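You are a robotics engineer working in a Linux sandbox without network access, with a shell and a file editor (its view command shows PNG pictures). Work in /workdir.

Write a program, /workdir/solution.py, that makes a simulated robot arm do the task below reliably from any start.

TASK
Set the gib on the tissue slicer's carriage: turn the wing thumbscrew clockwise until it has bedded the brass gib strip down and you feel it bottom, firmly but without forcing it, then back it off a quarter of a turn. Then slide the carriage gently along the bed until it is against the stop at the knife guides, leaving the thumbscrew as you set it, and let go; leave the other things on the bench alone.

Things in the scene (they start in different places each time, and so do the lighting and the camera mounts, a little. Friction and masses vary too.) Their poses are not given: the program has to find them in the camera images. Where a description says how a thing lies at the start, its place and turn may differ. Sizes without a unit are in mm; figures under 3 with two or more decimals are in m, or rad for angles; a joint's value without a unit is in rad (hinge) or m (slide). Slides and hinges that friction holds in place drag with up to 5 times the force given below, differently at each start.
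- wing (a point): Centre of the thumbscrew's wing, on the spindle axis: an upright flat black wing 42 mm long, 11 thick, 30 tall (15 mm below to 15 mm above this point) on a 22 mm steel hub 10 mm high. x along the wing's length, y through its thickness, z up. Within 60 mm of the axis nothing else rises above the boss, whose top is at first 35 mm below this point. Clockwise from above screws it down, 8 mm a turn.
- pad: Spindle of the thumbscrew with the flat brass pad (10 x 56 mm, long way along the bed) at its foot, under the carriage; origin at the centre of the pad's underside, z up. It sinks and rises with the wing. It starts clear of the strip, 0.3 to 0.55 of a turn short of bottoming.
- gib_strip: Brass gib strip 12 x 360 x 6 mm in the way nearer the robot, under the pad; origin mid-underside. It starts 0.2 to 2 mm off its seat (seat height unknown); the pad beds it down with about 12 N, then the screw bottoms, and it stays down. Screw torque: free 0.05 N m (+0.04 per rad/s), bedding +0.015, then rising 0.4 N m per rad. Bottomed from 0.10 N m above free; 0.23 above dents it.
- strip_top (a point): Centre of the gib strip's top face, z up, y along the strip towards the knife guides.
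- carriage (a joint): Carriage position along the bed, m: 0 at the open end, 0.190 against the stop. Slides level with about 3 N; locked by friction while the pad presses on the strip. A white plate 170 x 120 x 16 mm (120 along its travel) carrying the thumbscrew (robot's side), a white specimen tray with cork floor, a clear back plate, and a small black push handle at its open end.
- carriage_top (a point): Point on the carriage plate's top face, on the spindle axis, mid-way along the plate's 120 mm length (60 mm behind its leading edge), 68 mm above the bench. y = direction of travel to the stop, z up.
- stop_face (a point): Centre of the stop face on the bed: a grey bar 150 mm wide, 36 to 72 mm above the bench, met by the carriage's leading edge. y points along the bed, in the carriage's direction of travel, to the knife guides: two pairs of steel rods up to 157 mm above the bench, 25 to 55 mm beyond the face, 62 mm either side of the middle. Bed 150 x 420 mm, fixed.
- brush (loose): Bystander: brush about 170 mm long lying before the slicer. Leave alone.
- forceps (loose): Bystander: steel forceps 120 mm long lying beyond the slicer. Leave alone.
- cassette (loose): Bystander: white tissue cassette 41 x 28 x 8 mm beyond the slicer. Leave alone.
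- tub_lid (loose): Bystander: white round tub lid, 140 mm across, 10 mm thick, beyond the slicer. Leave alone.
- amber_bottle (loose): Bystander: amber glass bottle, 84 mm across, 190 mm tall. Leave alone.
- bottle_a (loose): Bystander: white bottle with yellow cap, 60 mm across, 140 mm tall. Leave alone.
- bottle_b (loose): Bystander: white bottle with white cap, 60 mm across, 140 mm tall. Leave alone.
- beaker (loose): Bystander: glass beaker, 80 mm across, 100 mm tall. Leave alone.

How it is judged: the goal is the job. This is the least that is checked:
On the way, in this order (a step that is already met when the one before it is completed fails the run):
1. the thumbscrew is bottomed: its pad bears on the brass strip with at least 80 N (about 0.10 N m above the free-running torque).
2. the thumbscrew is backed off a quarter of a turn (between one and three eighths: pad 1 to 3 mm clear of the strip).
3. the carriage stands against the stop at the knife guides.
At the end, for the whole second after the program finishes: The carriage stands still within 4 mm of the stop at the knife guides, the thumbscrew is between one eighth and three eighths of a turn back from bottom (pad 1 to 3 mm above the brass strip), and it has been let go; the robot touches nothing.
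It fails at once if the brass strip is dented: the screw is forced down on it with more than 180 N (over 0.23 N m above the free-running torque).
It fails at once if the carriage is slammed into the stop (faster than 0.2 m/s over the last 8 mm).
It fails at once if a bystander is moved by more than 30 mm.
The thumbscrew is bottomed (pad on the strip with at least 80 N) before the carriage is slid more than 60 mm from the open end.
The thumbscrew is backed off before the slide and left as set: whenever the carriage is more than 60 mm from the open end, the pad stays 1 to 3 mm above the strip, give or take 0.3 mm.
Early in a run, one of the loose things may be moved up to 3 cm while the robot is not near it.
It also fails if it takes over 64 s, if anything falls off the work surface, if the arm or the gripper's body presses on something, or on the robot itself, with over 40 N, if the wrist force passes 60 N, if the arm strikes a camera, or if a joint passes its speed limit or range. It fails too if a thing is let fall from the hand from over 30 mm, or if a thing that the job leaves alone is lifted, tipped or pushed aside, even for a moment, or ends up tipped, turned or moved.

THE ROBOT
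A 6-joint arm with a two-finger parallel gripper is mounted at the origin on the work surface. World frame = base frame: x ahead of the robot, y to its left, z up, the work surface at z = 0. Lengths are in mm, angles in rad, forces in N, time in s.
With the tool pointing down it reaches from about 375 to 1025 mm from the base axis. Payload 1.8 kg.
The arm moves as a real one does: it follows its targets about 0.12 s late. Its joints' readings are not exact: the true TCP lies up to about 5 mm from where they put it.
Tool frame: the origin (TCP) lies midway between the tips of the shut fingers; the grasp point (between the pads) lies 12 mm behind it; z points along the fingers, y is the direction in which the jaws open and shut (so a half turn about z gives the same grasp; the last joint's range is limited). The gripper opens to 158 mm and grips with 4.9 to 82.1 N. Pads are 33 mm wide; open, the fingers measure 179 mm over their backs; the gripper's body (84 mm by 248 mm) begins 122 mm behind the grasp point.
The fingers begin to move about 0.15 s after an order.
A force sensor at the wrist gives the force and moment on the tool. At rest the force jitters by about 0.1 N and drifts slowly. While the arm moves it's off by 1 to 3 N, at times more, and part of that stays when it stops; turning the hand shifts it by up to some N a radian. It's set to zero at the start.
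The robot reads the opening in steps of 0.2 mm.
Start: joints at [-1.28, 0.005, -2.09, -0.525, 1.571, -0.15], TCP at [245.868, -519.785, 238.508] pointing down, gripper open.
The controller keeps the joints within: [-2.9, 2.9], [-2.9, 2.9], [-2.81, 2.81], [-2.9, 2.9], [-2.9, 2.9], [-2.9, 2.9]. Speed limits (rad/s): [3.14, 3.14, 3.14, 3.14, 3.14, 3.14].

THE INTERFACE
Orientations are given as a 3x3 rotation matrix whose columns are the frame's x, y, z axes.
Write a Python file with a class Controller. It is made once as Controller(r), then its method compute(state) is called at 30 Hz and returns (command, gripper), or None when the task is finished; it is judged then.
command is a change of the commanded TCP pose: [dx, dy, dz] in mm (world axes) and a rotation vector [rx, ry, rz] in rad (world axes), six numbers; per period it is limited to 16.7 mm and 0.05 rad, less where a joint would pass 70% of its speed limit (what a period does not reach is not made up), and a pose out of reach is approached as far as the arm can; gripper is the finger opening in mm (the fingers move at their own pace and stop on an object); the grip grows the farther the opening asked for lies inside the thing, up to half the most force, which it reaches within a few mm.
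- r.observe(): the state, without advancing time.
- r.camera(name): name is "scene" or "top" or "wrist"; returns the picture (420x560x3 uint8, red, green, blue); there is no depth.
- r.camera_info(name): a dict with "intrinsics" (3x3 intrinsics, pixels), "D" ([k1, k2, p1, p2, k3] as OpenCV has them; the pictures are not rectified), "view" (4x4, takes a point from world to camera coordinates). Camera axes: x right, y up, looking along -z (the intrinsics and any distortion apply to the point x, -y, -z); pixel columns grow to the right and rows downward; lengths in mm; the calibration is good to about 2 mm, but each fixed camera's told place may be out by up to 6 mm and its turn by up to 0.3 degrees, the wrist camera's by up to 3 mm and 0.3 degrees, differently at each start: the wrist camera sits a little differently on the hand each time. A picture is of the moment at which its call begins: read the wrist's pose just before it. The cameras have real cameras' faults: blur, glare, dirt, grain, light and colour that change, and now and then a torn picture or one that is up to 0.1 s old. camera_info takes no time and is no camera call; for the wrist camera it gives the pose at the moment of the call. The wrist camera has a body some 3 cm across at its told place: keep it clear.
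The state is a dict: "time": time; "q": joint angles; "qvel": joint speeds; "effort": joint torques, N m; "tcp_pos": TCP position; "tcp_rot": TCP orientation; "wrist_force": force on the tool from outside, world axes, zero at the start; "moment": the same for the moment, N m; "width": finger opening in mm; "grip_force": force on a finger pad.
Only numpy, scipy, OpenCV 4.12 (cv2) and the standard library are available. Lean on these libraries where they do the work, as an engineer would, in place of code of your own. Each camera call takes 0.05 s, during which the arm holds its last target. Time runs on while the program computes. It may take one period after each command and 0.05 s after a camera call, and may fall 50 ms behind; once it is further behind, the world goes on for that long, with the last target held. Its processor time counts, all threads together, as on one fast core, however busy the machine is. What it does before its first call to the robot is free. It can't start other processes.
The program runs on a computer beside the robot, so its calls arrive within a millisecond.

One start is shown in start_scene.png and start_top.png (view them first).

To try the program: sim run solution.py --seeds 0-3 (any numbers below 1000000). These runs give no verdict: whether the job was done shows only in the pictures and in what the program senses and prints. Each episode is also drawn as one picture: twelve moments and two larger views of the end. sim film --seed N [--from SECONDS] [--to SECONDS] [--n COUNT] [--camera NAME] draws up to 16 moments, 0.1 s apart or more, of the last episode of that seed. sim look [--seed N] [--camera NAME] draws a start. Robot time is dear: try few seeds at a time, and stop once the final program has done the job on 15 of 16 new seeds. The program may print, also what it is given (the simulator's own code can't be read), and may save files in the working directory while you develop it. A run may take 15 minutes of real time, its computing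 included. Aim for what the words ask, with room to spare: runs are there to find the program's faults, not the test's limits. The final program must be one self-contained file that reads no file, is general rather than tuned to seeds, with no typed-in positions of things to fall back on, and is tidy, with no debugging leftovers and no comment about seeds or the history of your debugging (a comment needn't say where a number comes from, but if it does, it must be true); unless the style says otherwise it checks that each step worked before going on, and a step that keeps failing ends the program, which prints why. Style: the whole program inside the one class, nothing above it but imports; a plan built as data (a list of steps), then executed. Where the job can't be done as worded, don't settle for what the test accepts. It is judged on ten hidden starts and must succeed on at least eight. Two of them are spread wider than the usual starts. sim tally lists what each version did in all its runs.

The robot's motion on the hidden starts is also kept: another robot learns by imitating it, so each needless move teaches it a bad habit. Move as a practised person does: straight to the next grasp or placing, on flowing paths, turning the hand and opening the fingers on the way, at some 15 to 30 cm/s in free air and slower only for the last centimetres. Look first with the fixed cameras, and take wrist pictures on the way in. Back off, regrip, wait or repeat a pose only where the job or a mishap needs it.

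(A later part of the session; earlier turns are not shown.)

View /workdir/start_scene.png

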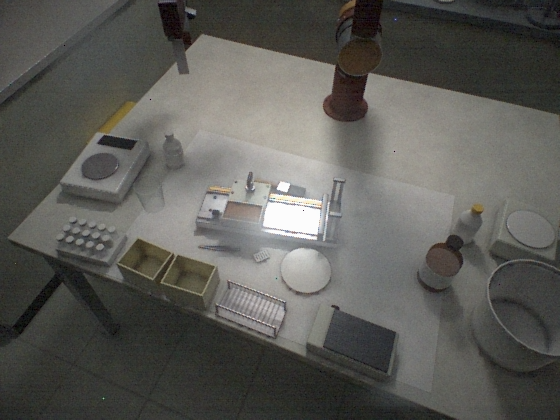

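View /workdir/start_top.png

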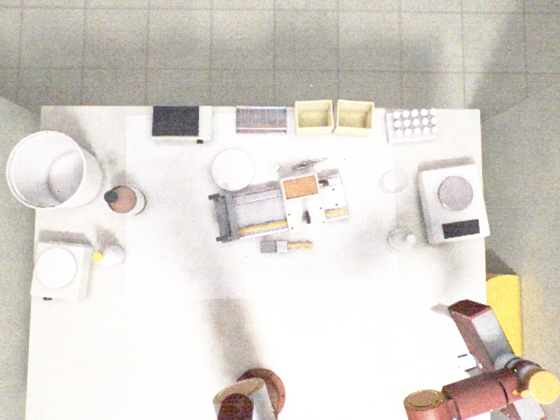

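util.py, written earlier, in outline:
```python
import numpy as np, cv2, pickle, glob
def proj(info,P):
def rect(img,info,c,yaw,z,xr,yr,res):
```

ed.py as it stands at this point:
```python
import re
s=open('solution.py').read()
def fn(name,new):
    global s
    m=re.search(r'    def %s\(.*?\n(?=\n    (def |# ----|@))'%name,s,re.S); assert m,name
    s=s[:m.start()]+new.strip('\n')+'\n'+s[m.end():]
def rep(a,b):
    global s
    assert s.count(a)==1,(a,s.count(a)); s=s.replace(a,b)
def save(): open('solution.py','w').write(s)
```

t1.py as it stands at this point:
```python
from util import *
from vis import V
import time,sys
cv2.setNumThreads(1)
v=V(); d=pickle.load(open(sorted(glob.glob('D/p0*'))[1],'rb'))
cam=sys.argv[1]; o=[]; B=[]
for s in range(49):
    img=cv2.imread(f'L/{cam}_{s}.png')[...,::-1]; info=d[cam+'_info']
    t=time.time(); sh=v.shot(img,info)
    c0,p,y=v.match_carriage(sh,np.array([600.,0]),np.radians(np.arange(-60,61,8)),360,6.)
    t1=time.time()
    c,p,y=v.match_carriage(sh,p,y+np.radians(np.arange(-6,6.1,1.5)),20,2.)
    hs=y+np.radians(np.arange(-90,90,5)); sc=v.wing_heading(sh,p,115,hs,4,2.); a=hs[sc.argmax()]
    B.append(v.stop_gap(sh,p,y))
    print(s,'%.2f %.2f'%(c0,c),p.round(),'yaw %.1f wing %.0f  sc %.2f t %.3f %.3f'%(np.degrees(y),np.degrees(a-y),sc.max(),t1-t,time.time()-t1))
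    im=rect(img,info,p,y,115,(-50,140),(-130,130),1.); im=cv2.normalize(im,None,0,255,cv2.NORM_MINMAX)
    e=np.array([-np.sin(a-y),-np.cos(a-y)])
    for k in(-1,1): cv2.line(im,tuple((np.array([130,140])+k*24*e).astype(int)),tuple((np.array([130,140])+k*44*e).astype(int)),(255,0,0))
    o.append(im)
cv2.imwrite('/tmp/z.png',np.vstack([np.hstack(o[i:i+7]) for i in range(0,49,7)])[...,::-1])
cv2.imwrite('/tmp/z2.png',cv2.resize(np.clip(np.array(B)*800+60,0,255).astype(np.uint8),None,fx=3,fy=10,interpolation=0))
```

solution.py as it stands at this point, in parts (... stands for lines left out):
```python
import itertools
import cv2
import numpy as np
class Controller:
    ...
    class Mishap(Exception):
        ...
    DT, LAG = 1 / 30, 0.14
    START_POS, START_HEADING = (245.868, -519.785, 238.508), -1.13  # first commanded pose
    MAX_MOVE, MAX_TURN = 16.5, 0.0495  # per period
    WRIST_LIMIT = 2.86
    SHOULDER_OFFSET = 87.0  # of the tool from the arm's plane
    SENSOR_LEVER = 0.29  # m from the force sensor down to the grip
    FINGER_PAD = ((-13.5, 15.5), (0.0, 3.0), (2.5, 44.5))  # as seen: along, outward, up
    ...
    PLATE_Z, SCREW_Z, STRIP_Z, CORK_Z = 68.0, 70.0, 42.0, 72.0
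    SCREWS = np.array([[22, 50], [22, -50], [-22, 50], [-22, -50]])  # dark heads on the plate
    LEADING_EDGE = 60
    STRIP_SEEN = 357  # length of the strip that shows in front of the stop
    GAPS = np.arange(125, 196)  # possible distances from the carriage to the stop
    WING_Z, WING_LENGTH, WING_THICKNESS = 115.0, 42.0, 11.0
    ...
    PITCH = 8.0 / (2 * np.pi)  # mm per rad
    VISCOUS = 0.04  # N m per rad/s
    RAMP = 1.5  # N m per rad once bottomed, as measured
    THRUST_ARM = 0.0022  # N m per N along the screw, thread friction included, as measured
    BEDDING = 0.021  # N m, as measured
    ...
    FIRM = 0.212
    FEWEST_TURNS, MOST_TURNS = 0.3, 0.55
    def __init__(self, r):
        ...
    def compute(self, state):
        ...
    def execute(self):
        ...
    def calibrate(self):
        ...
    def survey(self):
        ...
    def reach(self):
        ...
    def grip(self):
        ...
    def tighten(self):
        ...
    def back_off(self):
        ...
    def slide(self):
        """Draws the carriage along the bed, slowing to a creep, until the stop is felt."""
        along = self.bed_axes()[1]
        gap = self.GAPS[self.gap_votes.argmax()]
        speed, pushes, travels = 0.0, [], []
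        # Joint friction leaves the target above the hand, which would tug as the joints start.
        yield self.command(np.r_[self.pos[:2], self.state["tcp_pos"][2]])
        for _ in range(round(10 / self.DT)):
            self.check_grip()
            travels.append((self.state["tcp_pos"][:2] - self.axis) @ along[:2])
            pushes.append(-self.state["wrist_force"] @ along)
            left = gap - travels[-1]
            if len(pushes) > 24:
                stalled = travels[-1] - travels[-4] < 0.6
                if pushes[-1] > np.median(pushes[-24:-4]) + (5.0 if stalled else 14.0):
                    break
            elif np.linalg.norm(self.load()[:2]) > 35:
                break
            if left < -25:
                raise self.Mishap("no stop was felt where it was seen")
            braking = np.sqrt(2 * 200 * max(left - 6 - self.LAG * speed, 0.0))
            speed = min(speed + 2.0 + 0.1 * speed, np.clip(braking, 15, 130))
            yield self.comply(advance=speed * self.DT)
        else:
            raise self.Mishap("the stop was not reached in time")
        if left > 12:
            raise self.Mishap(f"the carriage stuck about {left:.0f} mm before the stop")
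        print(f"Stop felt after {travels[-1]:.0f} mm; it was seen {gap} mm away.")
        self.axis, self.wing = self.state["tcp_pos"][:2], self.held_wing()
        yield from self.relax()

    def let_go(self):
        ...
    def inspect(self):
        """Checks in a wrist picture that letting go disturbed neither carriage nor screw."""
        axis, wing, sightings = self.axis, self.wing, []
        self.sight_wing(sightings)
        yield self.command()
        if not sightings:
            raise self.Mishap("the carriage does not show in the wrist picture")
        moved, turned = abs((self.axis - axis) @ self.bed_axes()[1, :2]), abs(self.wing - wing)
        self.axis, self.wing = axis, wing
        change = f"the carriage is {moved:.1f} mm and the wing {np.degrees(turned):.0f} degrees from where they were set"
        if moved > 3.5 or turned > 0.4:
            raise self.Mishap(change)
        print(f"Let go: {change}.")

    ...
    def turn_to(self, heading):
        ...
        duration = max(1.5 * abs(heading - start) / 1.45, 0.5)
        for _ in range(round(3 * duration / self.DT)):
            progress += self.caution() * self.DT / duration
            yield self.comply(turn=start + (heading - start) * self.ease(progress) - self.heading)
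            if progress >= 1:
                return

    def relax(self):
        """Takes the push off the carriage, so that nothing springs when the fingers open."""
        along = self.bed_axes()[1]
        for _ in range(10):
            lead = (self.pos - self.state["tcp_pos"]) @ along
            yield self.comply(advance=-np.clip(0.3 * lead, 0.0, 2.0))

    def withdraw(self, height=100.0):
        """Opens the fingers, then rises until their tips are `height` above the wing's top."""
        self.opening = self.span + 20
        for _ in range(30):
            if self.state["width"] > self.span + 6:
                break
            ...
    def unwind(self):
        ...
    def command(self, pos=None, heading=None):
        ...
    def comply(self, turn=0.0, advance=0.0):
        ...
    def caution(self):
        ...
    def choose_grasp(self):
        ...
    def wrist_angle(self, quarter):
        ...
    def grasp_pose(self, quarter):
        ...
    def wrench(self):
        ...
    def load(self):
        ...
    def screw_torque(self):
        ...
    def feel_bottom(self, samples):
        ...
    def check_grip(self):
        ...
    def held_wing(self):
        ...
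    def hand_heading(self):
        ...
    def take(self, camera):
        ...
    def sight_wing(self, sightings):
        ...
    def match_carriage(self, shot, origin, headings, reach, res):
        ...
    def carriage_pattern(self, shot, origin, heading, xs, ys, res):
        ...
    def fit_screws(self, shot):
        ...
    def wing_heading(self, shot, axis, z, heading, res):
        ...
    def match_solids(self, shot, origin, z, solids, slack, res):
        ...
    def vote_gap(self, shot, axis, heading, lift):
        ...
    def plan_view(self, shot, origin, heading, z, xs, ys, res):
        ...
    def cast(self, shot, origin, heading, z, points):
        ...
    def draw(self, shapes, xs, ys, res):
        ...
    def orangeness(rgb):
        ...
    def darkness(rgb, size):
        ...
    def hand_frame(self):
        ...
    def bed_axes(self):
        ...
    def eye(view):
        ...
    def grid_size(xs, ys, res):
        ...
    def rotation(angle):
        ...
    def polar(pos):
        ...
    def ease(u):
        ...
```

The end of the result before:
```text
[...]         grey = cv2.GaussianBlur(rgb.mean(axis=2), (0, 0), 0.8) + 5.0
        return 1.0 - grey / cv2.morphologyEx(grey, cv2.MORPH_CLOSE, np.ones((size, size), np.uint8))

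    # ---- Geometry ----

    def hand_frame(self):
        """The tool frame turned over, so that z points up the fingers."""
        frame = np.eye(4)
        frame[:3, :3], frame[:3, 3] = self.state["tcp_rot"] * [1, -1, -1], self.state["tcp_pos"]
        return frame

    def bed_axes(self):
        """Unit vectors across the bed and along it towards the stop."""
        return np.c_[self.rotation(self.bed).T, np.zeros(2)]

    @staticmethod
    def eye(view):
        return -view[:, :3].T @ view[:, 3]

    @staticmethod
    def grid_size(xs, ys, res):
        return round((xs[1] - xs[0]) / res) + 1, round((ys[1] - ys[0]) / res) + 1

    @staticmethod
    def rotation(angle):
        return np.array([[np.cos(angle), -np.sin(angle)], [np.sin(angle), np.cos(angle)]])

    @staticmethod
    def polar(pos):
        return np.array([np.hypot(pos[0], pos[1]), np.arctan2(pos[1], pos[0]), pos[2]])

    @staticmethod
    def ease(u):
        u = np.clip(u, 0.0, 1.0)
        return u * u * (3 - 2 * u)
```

```bash
cd /workdir; python3 -c "
from util import *
np.set_printoptions(precision=1,suppress=True,linewidth=220)
o=[]
for s in (44,47,5,39):
  log,pics,axis,yaw,info=pickle.load(open(f'D/s{s}.pkl','rb')); T=[l for l in log if l['ph'] in('slide','let_go')]; g=lambda k:np.array([s[k] for s in T])
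  B=np.array([[np.cos(yaw),-np.sin(yaw),0],[np.sin(yaw),np.cos(yaw),0],[0,0,1]]); F=g('wrist_force')@B; p=-F[:,1]
  print(s,[round(p[i]-np.median(p[i-23:i-3]),1) for i in range(24,50,2)])
  plot(g('time'),[(f'{s} F, grip/4',np.c_[F,g('grip_force')/4]),('read-cmd',np.clip((g('tcp_pos')-g('cmd')[:,:3])@B,-8,8))],W=800,H=250); o.append(cv2.imread('/tmp/p.png'))
cv2.imwrite('/tmp/p.png',np.vstack([np.hstack(o[:2]),np.hstack(o[2:])]))
"
```

View /tmp/p.png

```text
44 [np.float64(13.1), np.float64(11.0), np.float64(4.9), np.float64(0.9), np.float64(0.8), np.float64(0.2), np.float64(-1.0), np.float64(0.1), np.float64(-0.2), np.float64(-0.3), np.float64(-0.0), np.float64(-0.1), np.float64(-0.8)]
47 [np.float64(8.9), np.float64(4.3), np.float64(0.7), np.float64(-0.3), np.float64(0.3), np.float64(-1.2), np.float64(-1.5), np.float64(-1.2), np.float64(-0.6), np.float64(-1.0), np.float64(-2.2), np.float64(-1.0), np.float64(-0.7)]
5 [np.float64(10.0), np.float64(6.8), np.float64(2.4), np.float64(0.0), np.float64(-0.7), np.float64(-0.1), np.float64(-0.1), np.float64(-0.7), np.float64(-0.2), np.float64(-0.5), np.float64(0.1), np.float64(0.0), np.float64(-1.0)]
39 [np.float64(8.1), np.float64(5.8), np.float64(-0.6), np.float64(-1.1), np.float64(0.7), np.float64(-0.1), np.float64(-0.6), np.float64(-0.9), np.float64(0.2), np.float64(-0.4), np.float64(-1.8), np.float64(-1.4), np.float64(-0.1)]
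```

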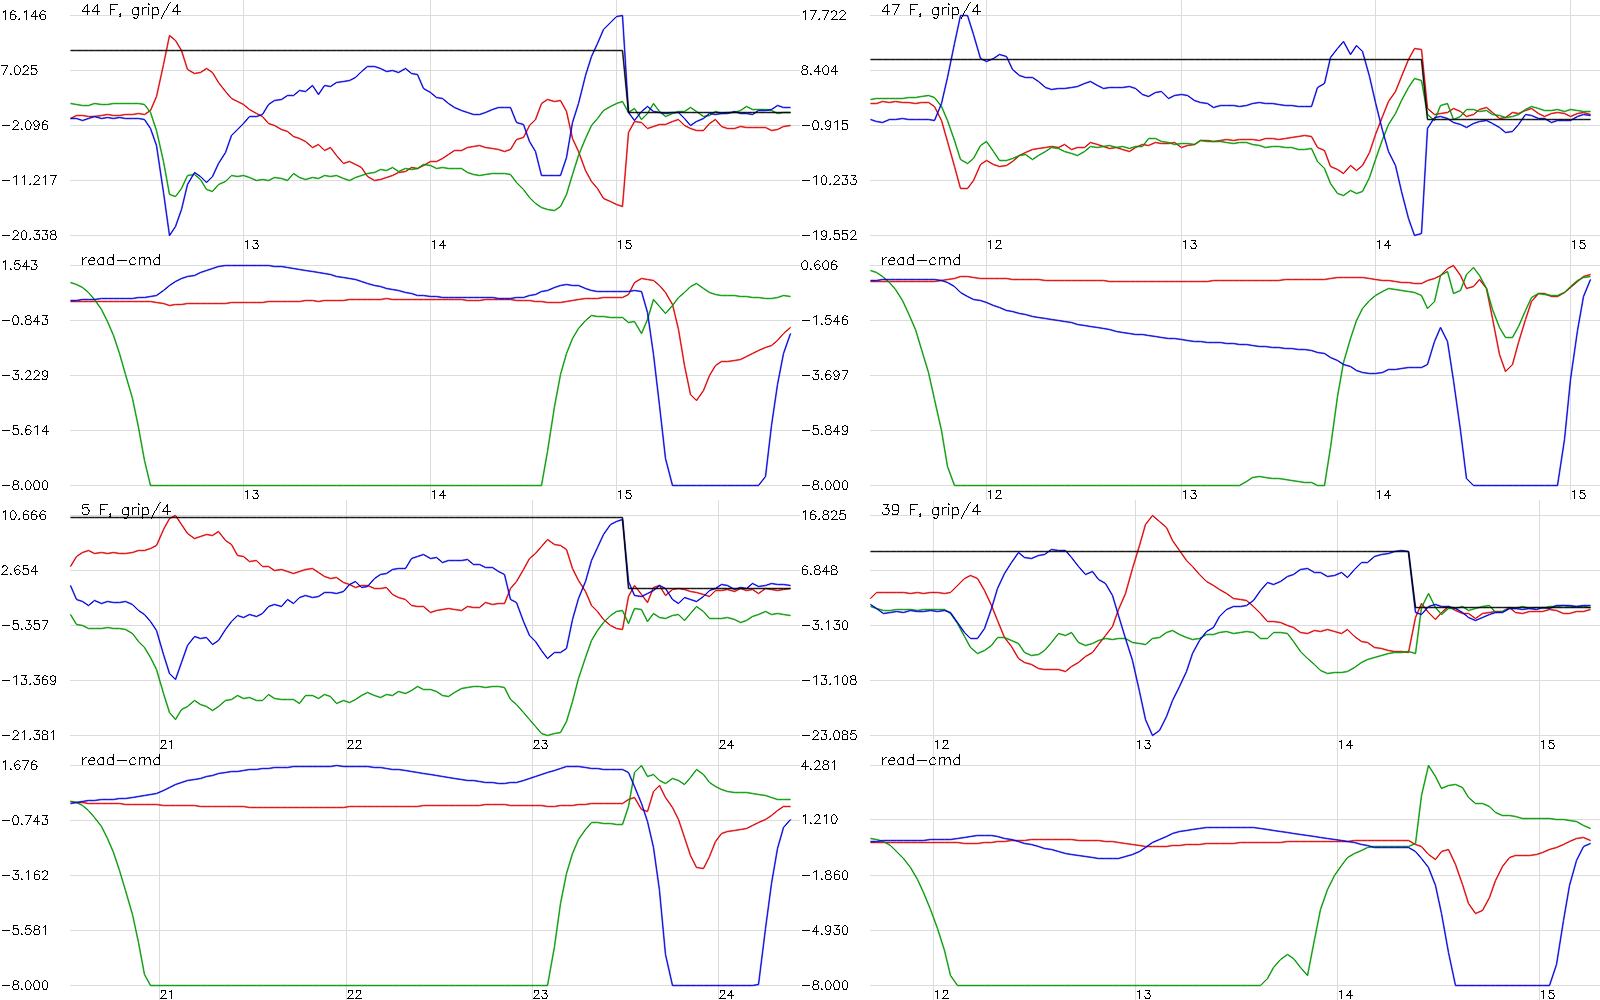

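```bash
cd /workdir; cat > e5.py <<'E'
from ed import *
rep("            if len(pushes) > 24:\n","            if len(pushes) > 40:  # the drag is steady by now\n")
fn('relax','''
    def relax(self):
        """Takes most of the push off the carriage, so that the hand does not spring on opening."""
        along = self.bed_axes()[1]
        for _ in range(8):
            lead = (self.pos - self.state["tcp_pos"]) @ along
            yield self.comply(advance=-np.clip(0.35 * (lead - 1.5), 0.0, 2.0))
''')
rep('''        change = f"the carriage is {moved:.1f} mm and the wing {np.degrees(turned):.0f} degrees from where they were set"
''','''        change = f"the carriage has moved {moved:.1f} mm and the wing {np.degrees(turned):.0f} degrees"
''')
save()
E
python3 e5.py; sim run solution.py --seeds 1001-1008 | grep -v -e '^  printed' -e drawn
```

```text
seed 1001: ran (15.97 s, 0.05 s of it while the program computed)
  peaks (forces smoothed over 0.04 s; joint_speed as a share of its limit): {'wrist_N': 25.99, 'joint_speed': 0.45}
    Bottomed after 0.39 of a turn; tightened 0.13 rad more, to 0.211 N m above free-running.
    Stop felt after 183 mm; it was seen 184 mm away.
    Let go: the carriage has moved 0.0 mm and the wing 2 degrees.
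    Done: the gib is set and the carriage is against the stop.
seed 1002: ran (16.78 s)
  peaks (forces smoothed over 0.04 s; joint_speed as a share of its limit): {'wrist_N': 23.62, 'joint_speed': 0.45}
    Bottomed after 0.50 of a turn; tightened 0.13 rad more, to 0.208 N m above free-running.
    Stop felt after 149 mm; it was seen 150 mm away.
    Let go: the carriage has moved 0.0 mm and the wing 2 degrees.
    Done: the gib is set and the carriage is against the stop.
seed 1003: ran (16.38 s)
  peaks (forces smoothed over 0.04 s; joint_speed as a share of its limit): {'wrist_N': 27.22, 'joint_speed': 0.45}
    Bottomed after 0.46 of a turn; tightened 0.12 rad more, to 0.207 N m above free-running.
    Stop felt after 142 mm; it was seen 143 mm away.
    Let go: the carriage has moved 0.9 mm and the wing 0 degrees.
    Done: the gib is set and the carriage is against the stop.
seed 1004: ran (17.22 s)
  peaks (forces smoothed over 0.04 s; joint_speed as a share of its limit): {'wrist_N': 31.25, 'joint_speed': 0.45}
    Bottomed after 0.52 of a turn; tightened 0.13 rad more, to 0.206 N m above free-running.
    Stop felt after 177 mm; it was seen 179 mm away.
    Let go: the carriage has moved 1.5 mm and the wing 0 degrees.
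    Done: the gib is set and the carriage is against the stop.
seed 1005: ran (17.05 s)
  peaks (forces smoothed over 0.04 s; joint_speed as a share of its limit): {'wrist_N': 28.85, 'joint_speed': 0.45}
    Bottomed after 0.51 of a turn; tightened 0.14 rad more, to 0.211 N m above free-running.
    Stop felt after 155 mm; it was seen 157 mm away.
    Let go: the carriage has moved 0.0 mm and the wing 1 degrees.
    Done: the gib is set and the carriage is against the stop.
seed 1006: ran (16.05 s)
  peaks (forces smoothed over 0.04 s; joint_speed as a share of its limit): {'wrist_N': 21.28, 'joint_speed': 0.46}
    Bottomed after 0.45 of a turn; tightened 0.13 rad more, to 0.208 N m above free-running.
    Stop felt after 157 mm; it was seen 159 mm away.
    Let go: the carriage has moved 1.5 mm and the wing 1 degrees.
    Done: the gib is set and the carriage is against the stop.
seed 1007: ran (15.92 s)
  peaks (forces smoothed over 0.04 s; joint_speed as a share of its limit): {'wrist_N': 25.66, 'joint_speed': 0.45}
    Bottomed after 0.44 of a turn; tightened 0.14 rad more, to 0.207 N m above free-running.
    Stop felt after 173 mm; it was seen 175 mm away.
    Let go: the carriage has moved 0.4 mm and the wing 0 degrees.
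    Done: the gib is set and the carriage is against the stop.
seed 1008: ran (16.7 s)
  peaks (forces smoothed over 0.04 s; joint_speed as a share of its limit): {'wrist_N': 23.75, 'joint_speed': 0.45}
    Bottomed after 0.45 of a turn; tightened 0.12 rad more, to 0.207 N m above free-running.
    Stop felt after 177 mm; it was seen 178 mm away.
    Let go: the carriage has moved 0.0 mm and the wing 1 degrees.
    Done: the gib is set and the carriage is against the stop.
8 run
```

```bash
cd /workdir; sim run solution.py --seeds 1009-1016 | grep -v -e '^  printed'; sim tally solution.py
```

```text
seed 1009: ran (15.72 s)
  peaks (forces smoothed over 0.04 s; joint_speed as a share of its limit): {'wrist_N': 29.27, 'joint_speed': 0.45}
    Bottomed after 0.41 of a turn; tightened 0.13 rad more, to 0.205 N m above free-running.
    Stop felt after 190 mm; it was seen 192 mm away.
    Let go: the carriage has moved 0.2 mm and the wing 0 degrees.
    Done: the gib is set and the carriage is against the stop.
seed 1010: ran (16.75 s)
  peaks (forces smoothed over 0.04 s; joint_speed as a share of its limit): {'wrist_N': 21.79, 'joint_speed': 0.46}
    Bottomed after 0.45 of a turn; tightened 0.14 rad more, to 0.206 N m above free-running.
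    Stop felt after 186 mm; it was seen 189 mm away.
    Let go: the carriage has moved 0.5 mm and the wing 0 degrees.
    Done: the gib is set and the carriage is against the stop.
seed 1011: ran (15.75 s)
  peaks (forces smoothed over 0.04 s; joint_speed as a share of its limit): {'wrist_N': 22.7, 'joint_speed': 0.46}
    Bottomed after 0.44 of a turn; tightened 0.14 rad more, to 0.211 N m above free-running.
    Stop felt after 141 mm; it was seen 143 mm away.
    Let go: the carriage has moved 0.7 mm and the wing 0 degrees.
    Done: the gib is set and the carriage is against the stop.
seed 1012: ran (15.85 s)
  peaks (forces smoothed over 0.04 s; joint_speed as a share of its limit): {'wrist_N': 26.89, 'joint_speed': 0.45}
    Bottomed after 0.40 of a turn; tightened 0.13 rad more, to 0.208 N m above free-running.
    Stop felt after 141 mm; it was seen 142 mm away.
    Let go: the carriage has moved 0.1 mm and the wing 1 degrees.
    Done: the gib is set and the carriage is against the stop.
seed 1013: ran (15.65 s)
  peaks (forces smoothed over 0.04 s; joint_speed as a share of its limit): {'wrist_N': 23.81, 'joint_speed': 0.46}
    Bottomed after 0.42 of a turn; tightened 0.13 rad more, to 0.205 N m above free-running.
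    Stop felt after 152 mm; it was seen 155 mm away.
    Let go: the carriage has moved 0.4 mm and the wing 3 degrees.
    Done: the gib is set and the carriage is against the stop.
seed 1014: ran (15.12 s)
  peaks (forces smoothed over 0.04 s; joint_speed as a share of its limit): {'wrist_N': 26.96, 'joint_speed': 0.45}
    Bottomed after 0.34 of a turn; tightened 0.12 rad more, to 0.209 N m above free-running.
    Stop felt after 161 mm; it was seen 163 mm away.
    Let go: the carriage has moved 0.0 mm and the wing 0 degrees.
    Done: the gib is set and the carriage is against the stop.
seed 1015: ran (16.15 s)
  peaks (forces smoothed over 0.04 s; joint_speed as a share of its limit): {'wrist_N': 24.66, 'joint_speed': 0.45}
    Bottomed after 0.46 of a turn; tightened 0.13 rad more, to 0.204 N m above free-running.
    Stop felt after 175 mm; it was seen 179 mm away.
    Let go: the carriage has moved 0.0 mm and the wing 1 degrees.
    Done: the gib is set and the carriage is against the stop.
seed 1016: ran (14.65 s)
  peaks (forces smoothed over 0.04 s; joint_speed as a share of its limit): {'wrist_N': 21.8, 'joint_speed': 0.46}
    Bottomed after 0.31 of a turn; tightened 0.13 rad more, to 0.208 N m above free-running.
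    Stop felt after 156 mm; it was seen 157 mm away.
    Let go: the carriage has moved 0.1 mm and the wing 0 degrees.
    Done: the gib is set and the carriage is against the stop.
seed 1009 drawn, picture: /workdir/pics/film_39_1009.png
seed 1010 drawn, picture: /workdir/pics/film_39_1010.png
seed 1011 drawn, picture: /workdir/pics/film_39_1011.png
seed 1012 drawn, picture: /workdir/pics/film_39_1012.png
seed 1013 drawn, picture: /workdir/pics/film_39_1013.png
seed 1014 drawn, picture: /workdir/pics/film_39_1014.png
seed 1015 drawn, picture: /workdir/pics/film_39_1015.png
seed 1016 drawn, picture: /workdir/pics/film_39_1016.png
8 run
version 1, probe0.py: 2 runs, on seeds 0-1; peak wrist force 0 N, highest fall 0 mm, largest shift of a thing to be left alone 0 mm
version 2, probe1.py: 1 runs, on seeds 1; peak wrist force 2 N, highest fall 0 mm, largest shift of a thing to be left alone 0 mm
version 3, exp1.py: 1 runs, on seeds 2; peak wrist force 60 N, highest fall 0 mm, largest shift of a thing to be left alone 0 mm
version 4, exp1.py: 1 runs, on seeds 2; peak wrist force 51 N, highest fall 0 mm, largest shift of a thing to be left alone 0 mm
version 5, dev.py: 1 runs, on seeds 2; peak wrist force 39 N, highest fall 0 mm, largest shift of a thing to be left alone 0 mm
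version 6, dev.py: 2 runs, on seeds 2-3; peak wrist force 50 N, highest fall 0 mm, largest shift of a thing to be left alone 0 mm
version 7, dev.py: 4 runs, on seeds 3-6; peak wrist force 29 N, highest fall 0 mm, largest shift of a thing to be left alone 0 mm
version 8, dev.py: 4 runs, on seeds 0,9,11,39; peak wrist force 28 N, highest fall 0 mm, largest shift of a thing to be left alone 0 mm
version 9, dev.py: 2 runs, on seeds 5,35; peak wrist force 22 N, highest fall 0 mm, largest shift of a thing to be left alone 0 mm
version 10, dev.py: 1 runs, on seeds 31; peak wrist force 39 N, highest fall 0 mm, largest shift of a thing to be left alone 0 mm
version 11, dev.py: 4 runs, on seeds 25,28,44,47; peak wrist force 26 N, highest fall 0 mm, largest shift of a thing to be left alone 0 mm
version 12, solution.py as it stands: 16 runs, on seeds 1001-1016; peak wrist force 31 N, highest fall 0 mm, largest shift of a thing to be left alone 0 mm
```

View /workdir/pics/film_39_1015.png

```bash
cd /workdir; python3 -c "
import cv2,glob,numpy as np
o=[]
for s in range(1001,1017):
    im=cv2.imread(glob.glob(f'pics/film_*_{s}.png')[0])[675:,:600]; o.append(cv2.resize(im,(450,338)))
cv2.imwrite('/tmp/z.png',np.vstack([np.hstack(o[i:i+4]) for i in range(0,16,4)]))"; sed -n 270,340p solution.py; grep -n -i -e seed -e 'open(' -e debug solution.py
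```

View /tmp/z.png

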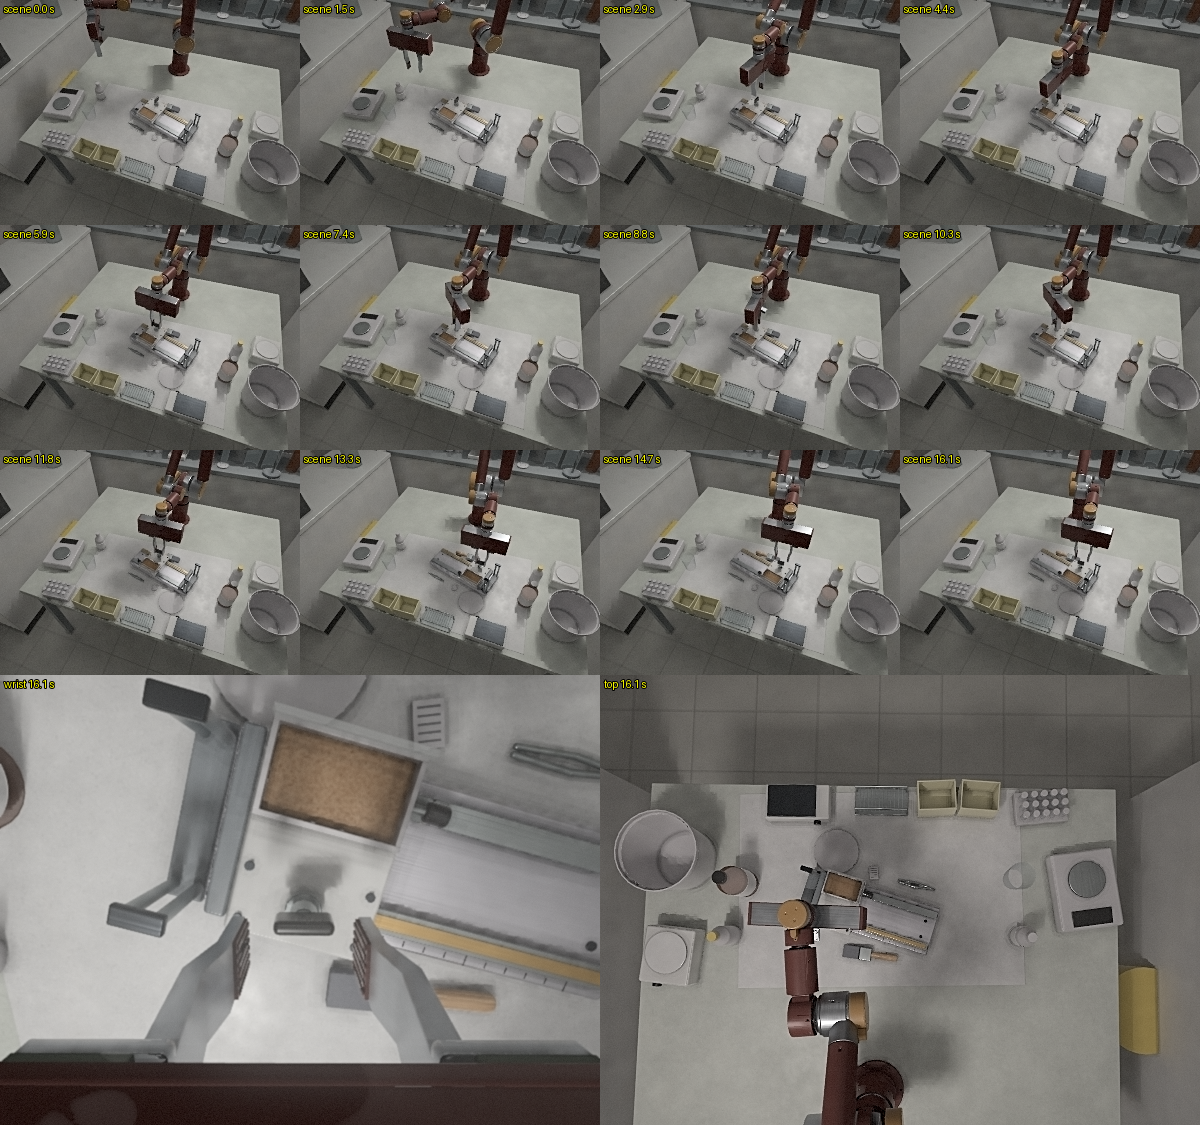

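```text
        duration = max(1.5 * abs(heading - start) / 1.45, 0.5)
        for _ in range(round(3 * duration / self.DT)):
            progress += self.caution() * self.DT / duration
            yield self.comply(turn=start + (heading - start) * self.ease(progress) - self.heading)
            if progress >= 1:
                return

    def relax(self):
        """Takes most of the push off the carriage, so that the hand does not spring on opening."""
        along = self.bed_axes()[1]
        for _ in range(8):
            lead = (self.pos - self.state["tcp_pos"]) @ along
            yield self.comply(advance=-np.clip(0.35 * (lead - 1.5), 0.0, 2.0))

    def withdraw(self, height=100.0):
        """Opens the fingers, then rises until their tips are `height` above the wing's top."""
        self.opening = self.span + 20
        for _ in range(30):
            if self.state["width"] > self.span + 6:
                break
            yield self.command()
        start = self.pos.copy()
        rise = max(self.WING_Z + self.lift + 15 + height - start[2], 0.0)
        for u in np.linspace(0, 1.2, round((0.6 + rise / 200) / self.DT)):
            yield self.command(start + [0, 0, rise * self.ease(u)])

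    def unwind(self):
        """Loosens the screw enough for the next try to begin free-running, and lets it go."""
        turn = np.clip(self.state["q"][5] + self.WRIST_LIMIT, 0.0, 1.1)
        yield from self.turn_to(self.heading + turn)
        self.wing, self.free_turn = self.held_wing(), 0.0
        yield from self.withdraw()

    def command(self, pos=None, heading=None):
        """The command that takes the target towards a pose; by default it holds still."""
        move = np.zeros(3) if pos is None else pos - self.pos
        move *= self.MAX_MOVE / max(np.linalg.norm(move), self.MAX_MOVE)
        turn = 0.0 if heading is None else np.clip(heading - self.heading, -self.MAX_TURN, self.MAX_TURN)
        self.pos, self.heading = self.pos + move, self.heading + turn
        return np.r_[move, 0.0, 0.0, turn], self.opening

    def comply(self, turn=0.0, advance=0.0):
        """Turns with the thread or advances along the bed, giving way across it and vertically."""
        across, along = self.bed_axes()
        load = self.load()
        sideways = 4.0 * (self.state["tcp_pos"] - self.pos) @ across + 0.06 * load @ across
        give = (sideways * across + [0, 0, 0.28 * load[2]]) * self.DT
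        return self.command(self.pos + give + advance * along + [0, 0, self.PITCH * turn], self.heading + turn)

    def caution(self):
        """Share of the usual turning speed to use: less while the hand is under load."""
        return np.clip((40 - np.linalg.norm(self.load())) / 20, 0.0, 1.0)

    def choose_grasp(self):
        """Quarter turns from the wing's length to the hand's x axis, leaving the wrist room.

        The wing is taken by its ends (an odd number) where it can be, else by its flats.
        """
        first, last = 0.1 - self.WRIST_LIMIT, self.WRIST_LIMIT - 2 * np.pi * self.MOST_TURNS - 0.25
        quarter = max((k for k in range(-6, 7) if first < self.wrist_angle(k) < last), key=lambda k: k % 2)
        self.span = self.WING_LENGTH if quarter % 2 else self.WING_THICKNESS
        return quarter

    def wrist_angle(self, quarter):
        """The last joint's angle with the hand on the wing."""
        radius, azimuth, _, heading = self.grasp_pose(quarter)
        return azimuth - np.arcsin(self.SHOULDER_OFFSET / radius) - heading

    def grasp_pose(self, quarter):
        """Radius, azimuth, height and heading, with the fingertips 7 mm above the hub."""
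        return np.r_[self.polar([*self.axis, self.WING_Z + self.lift - 8]), self.wing + quarter * np.pi / 2]
```

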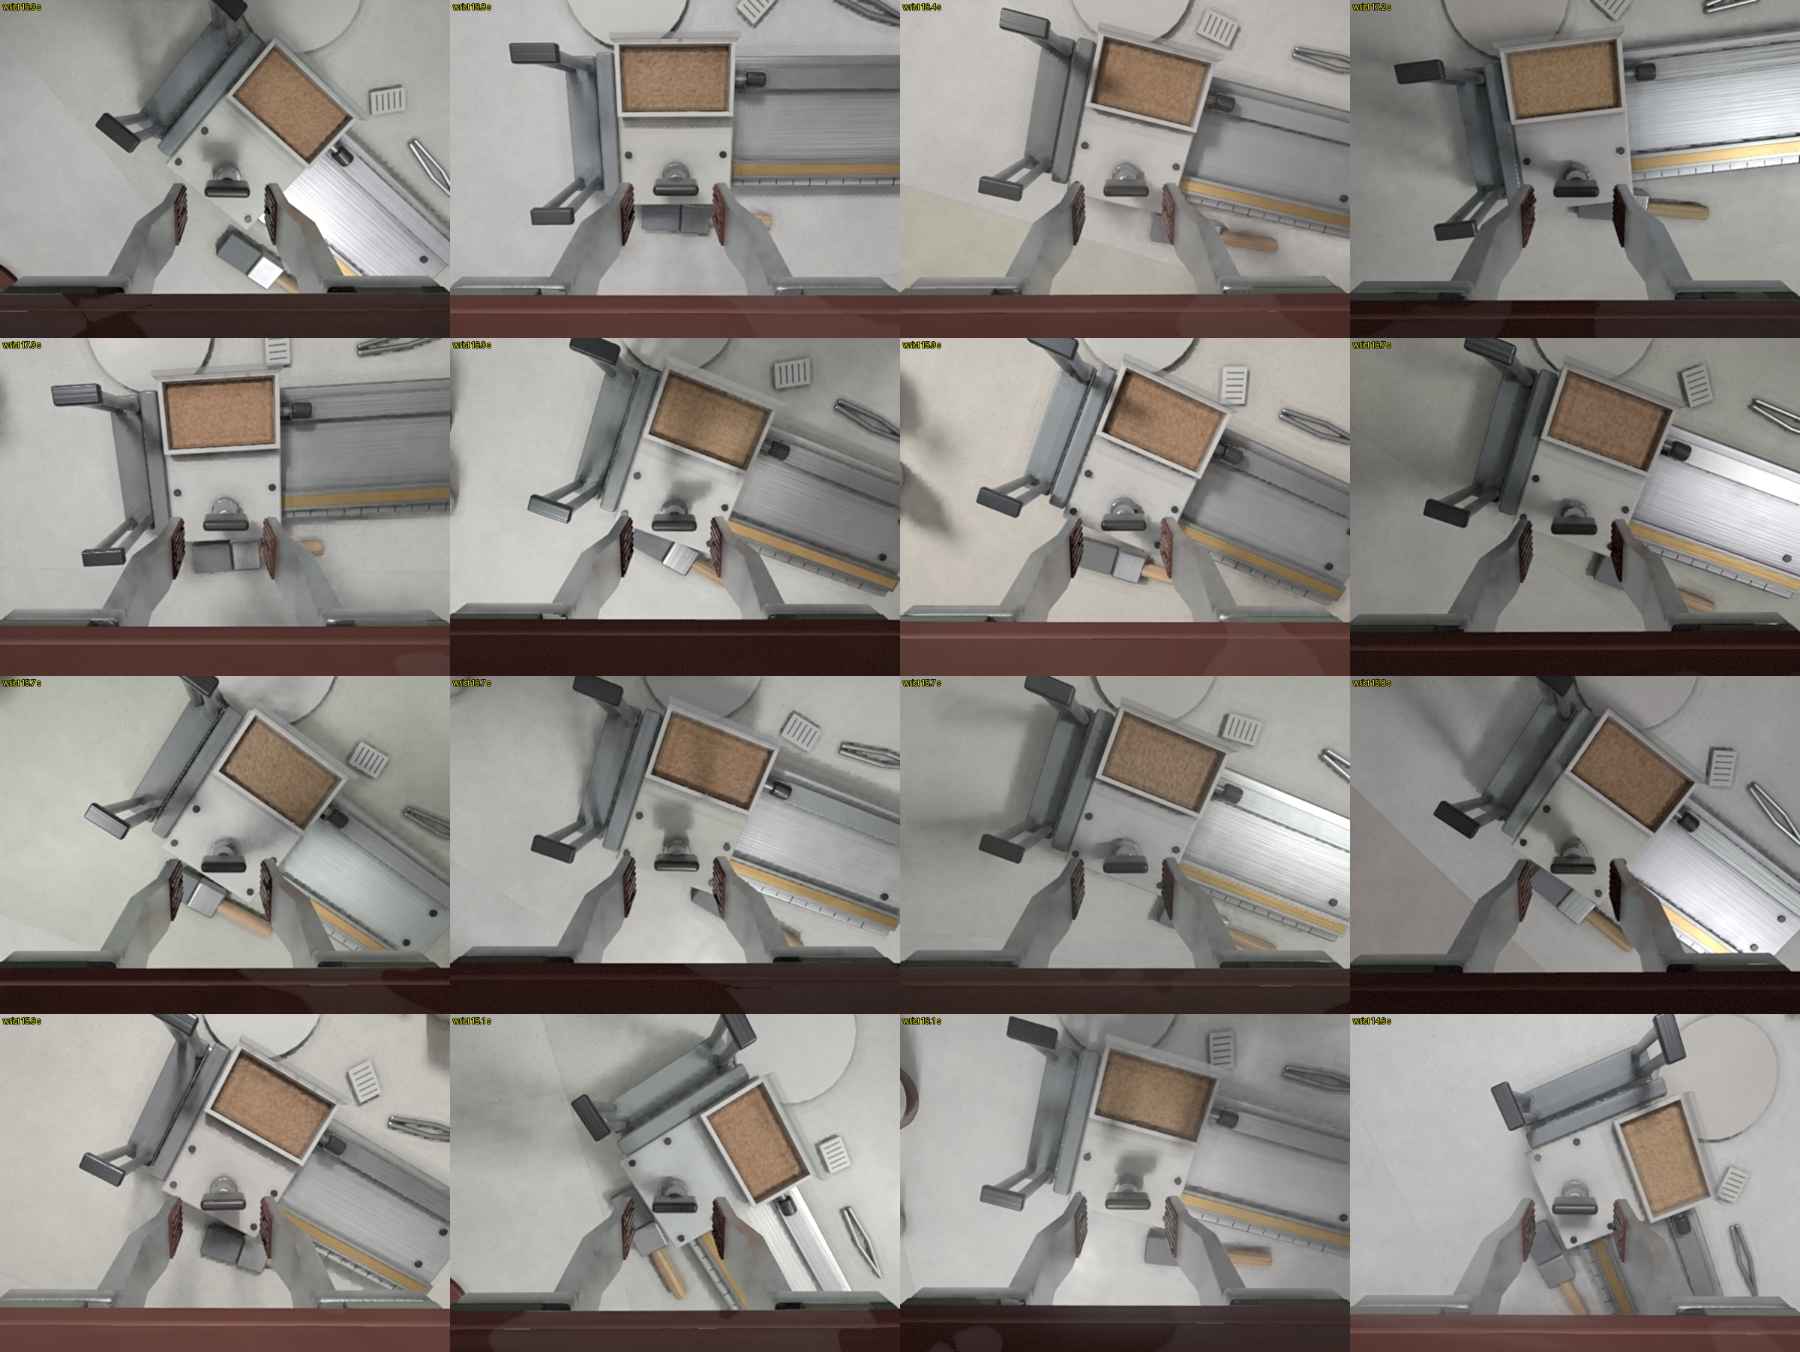

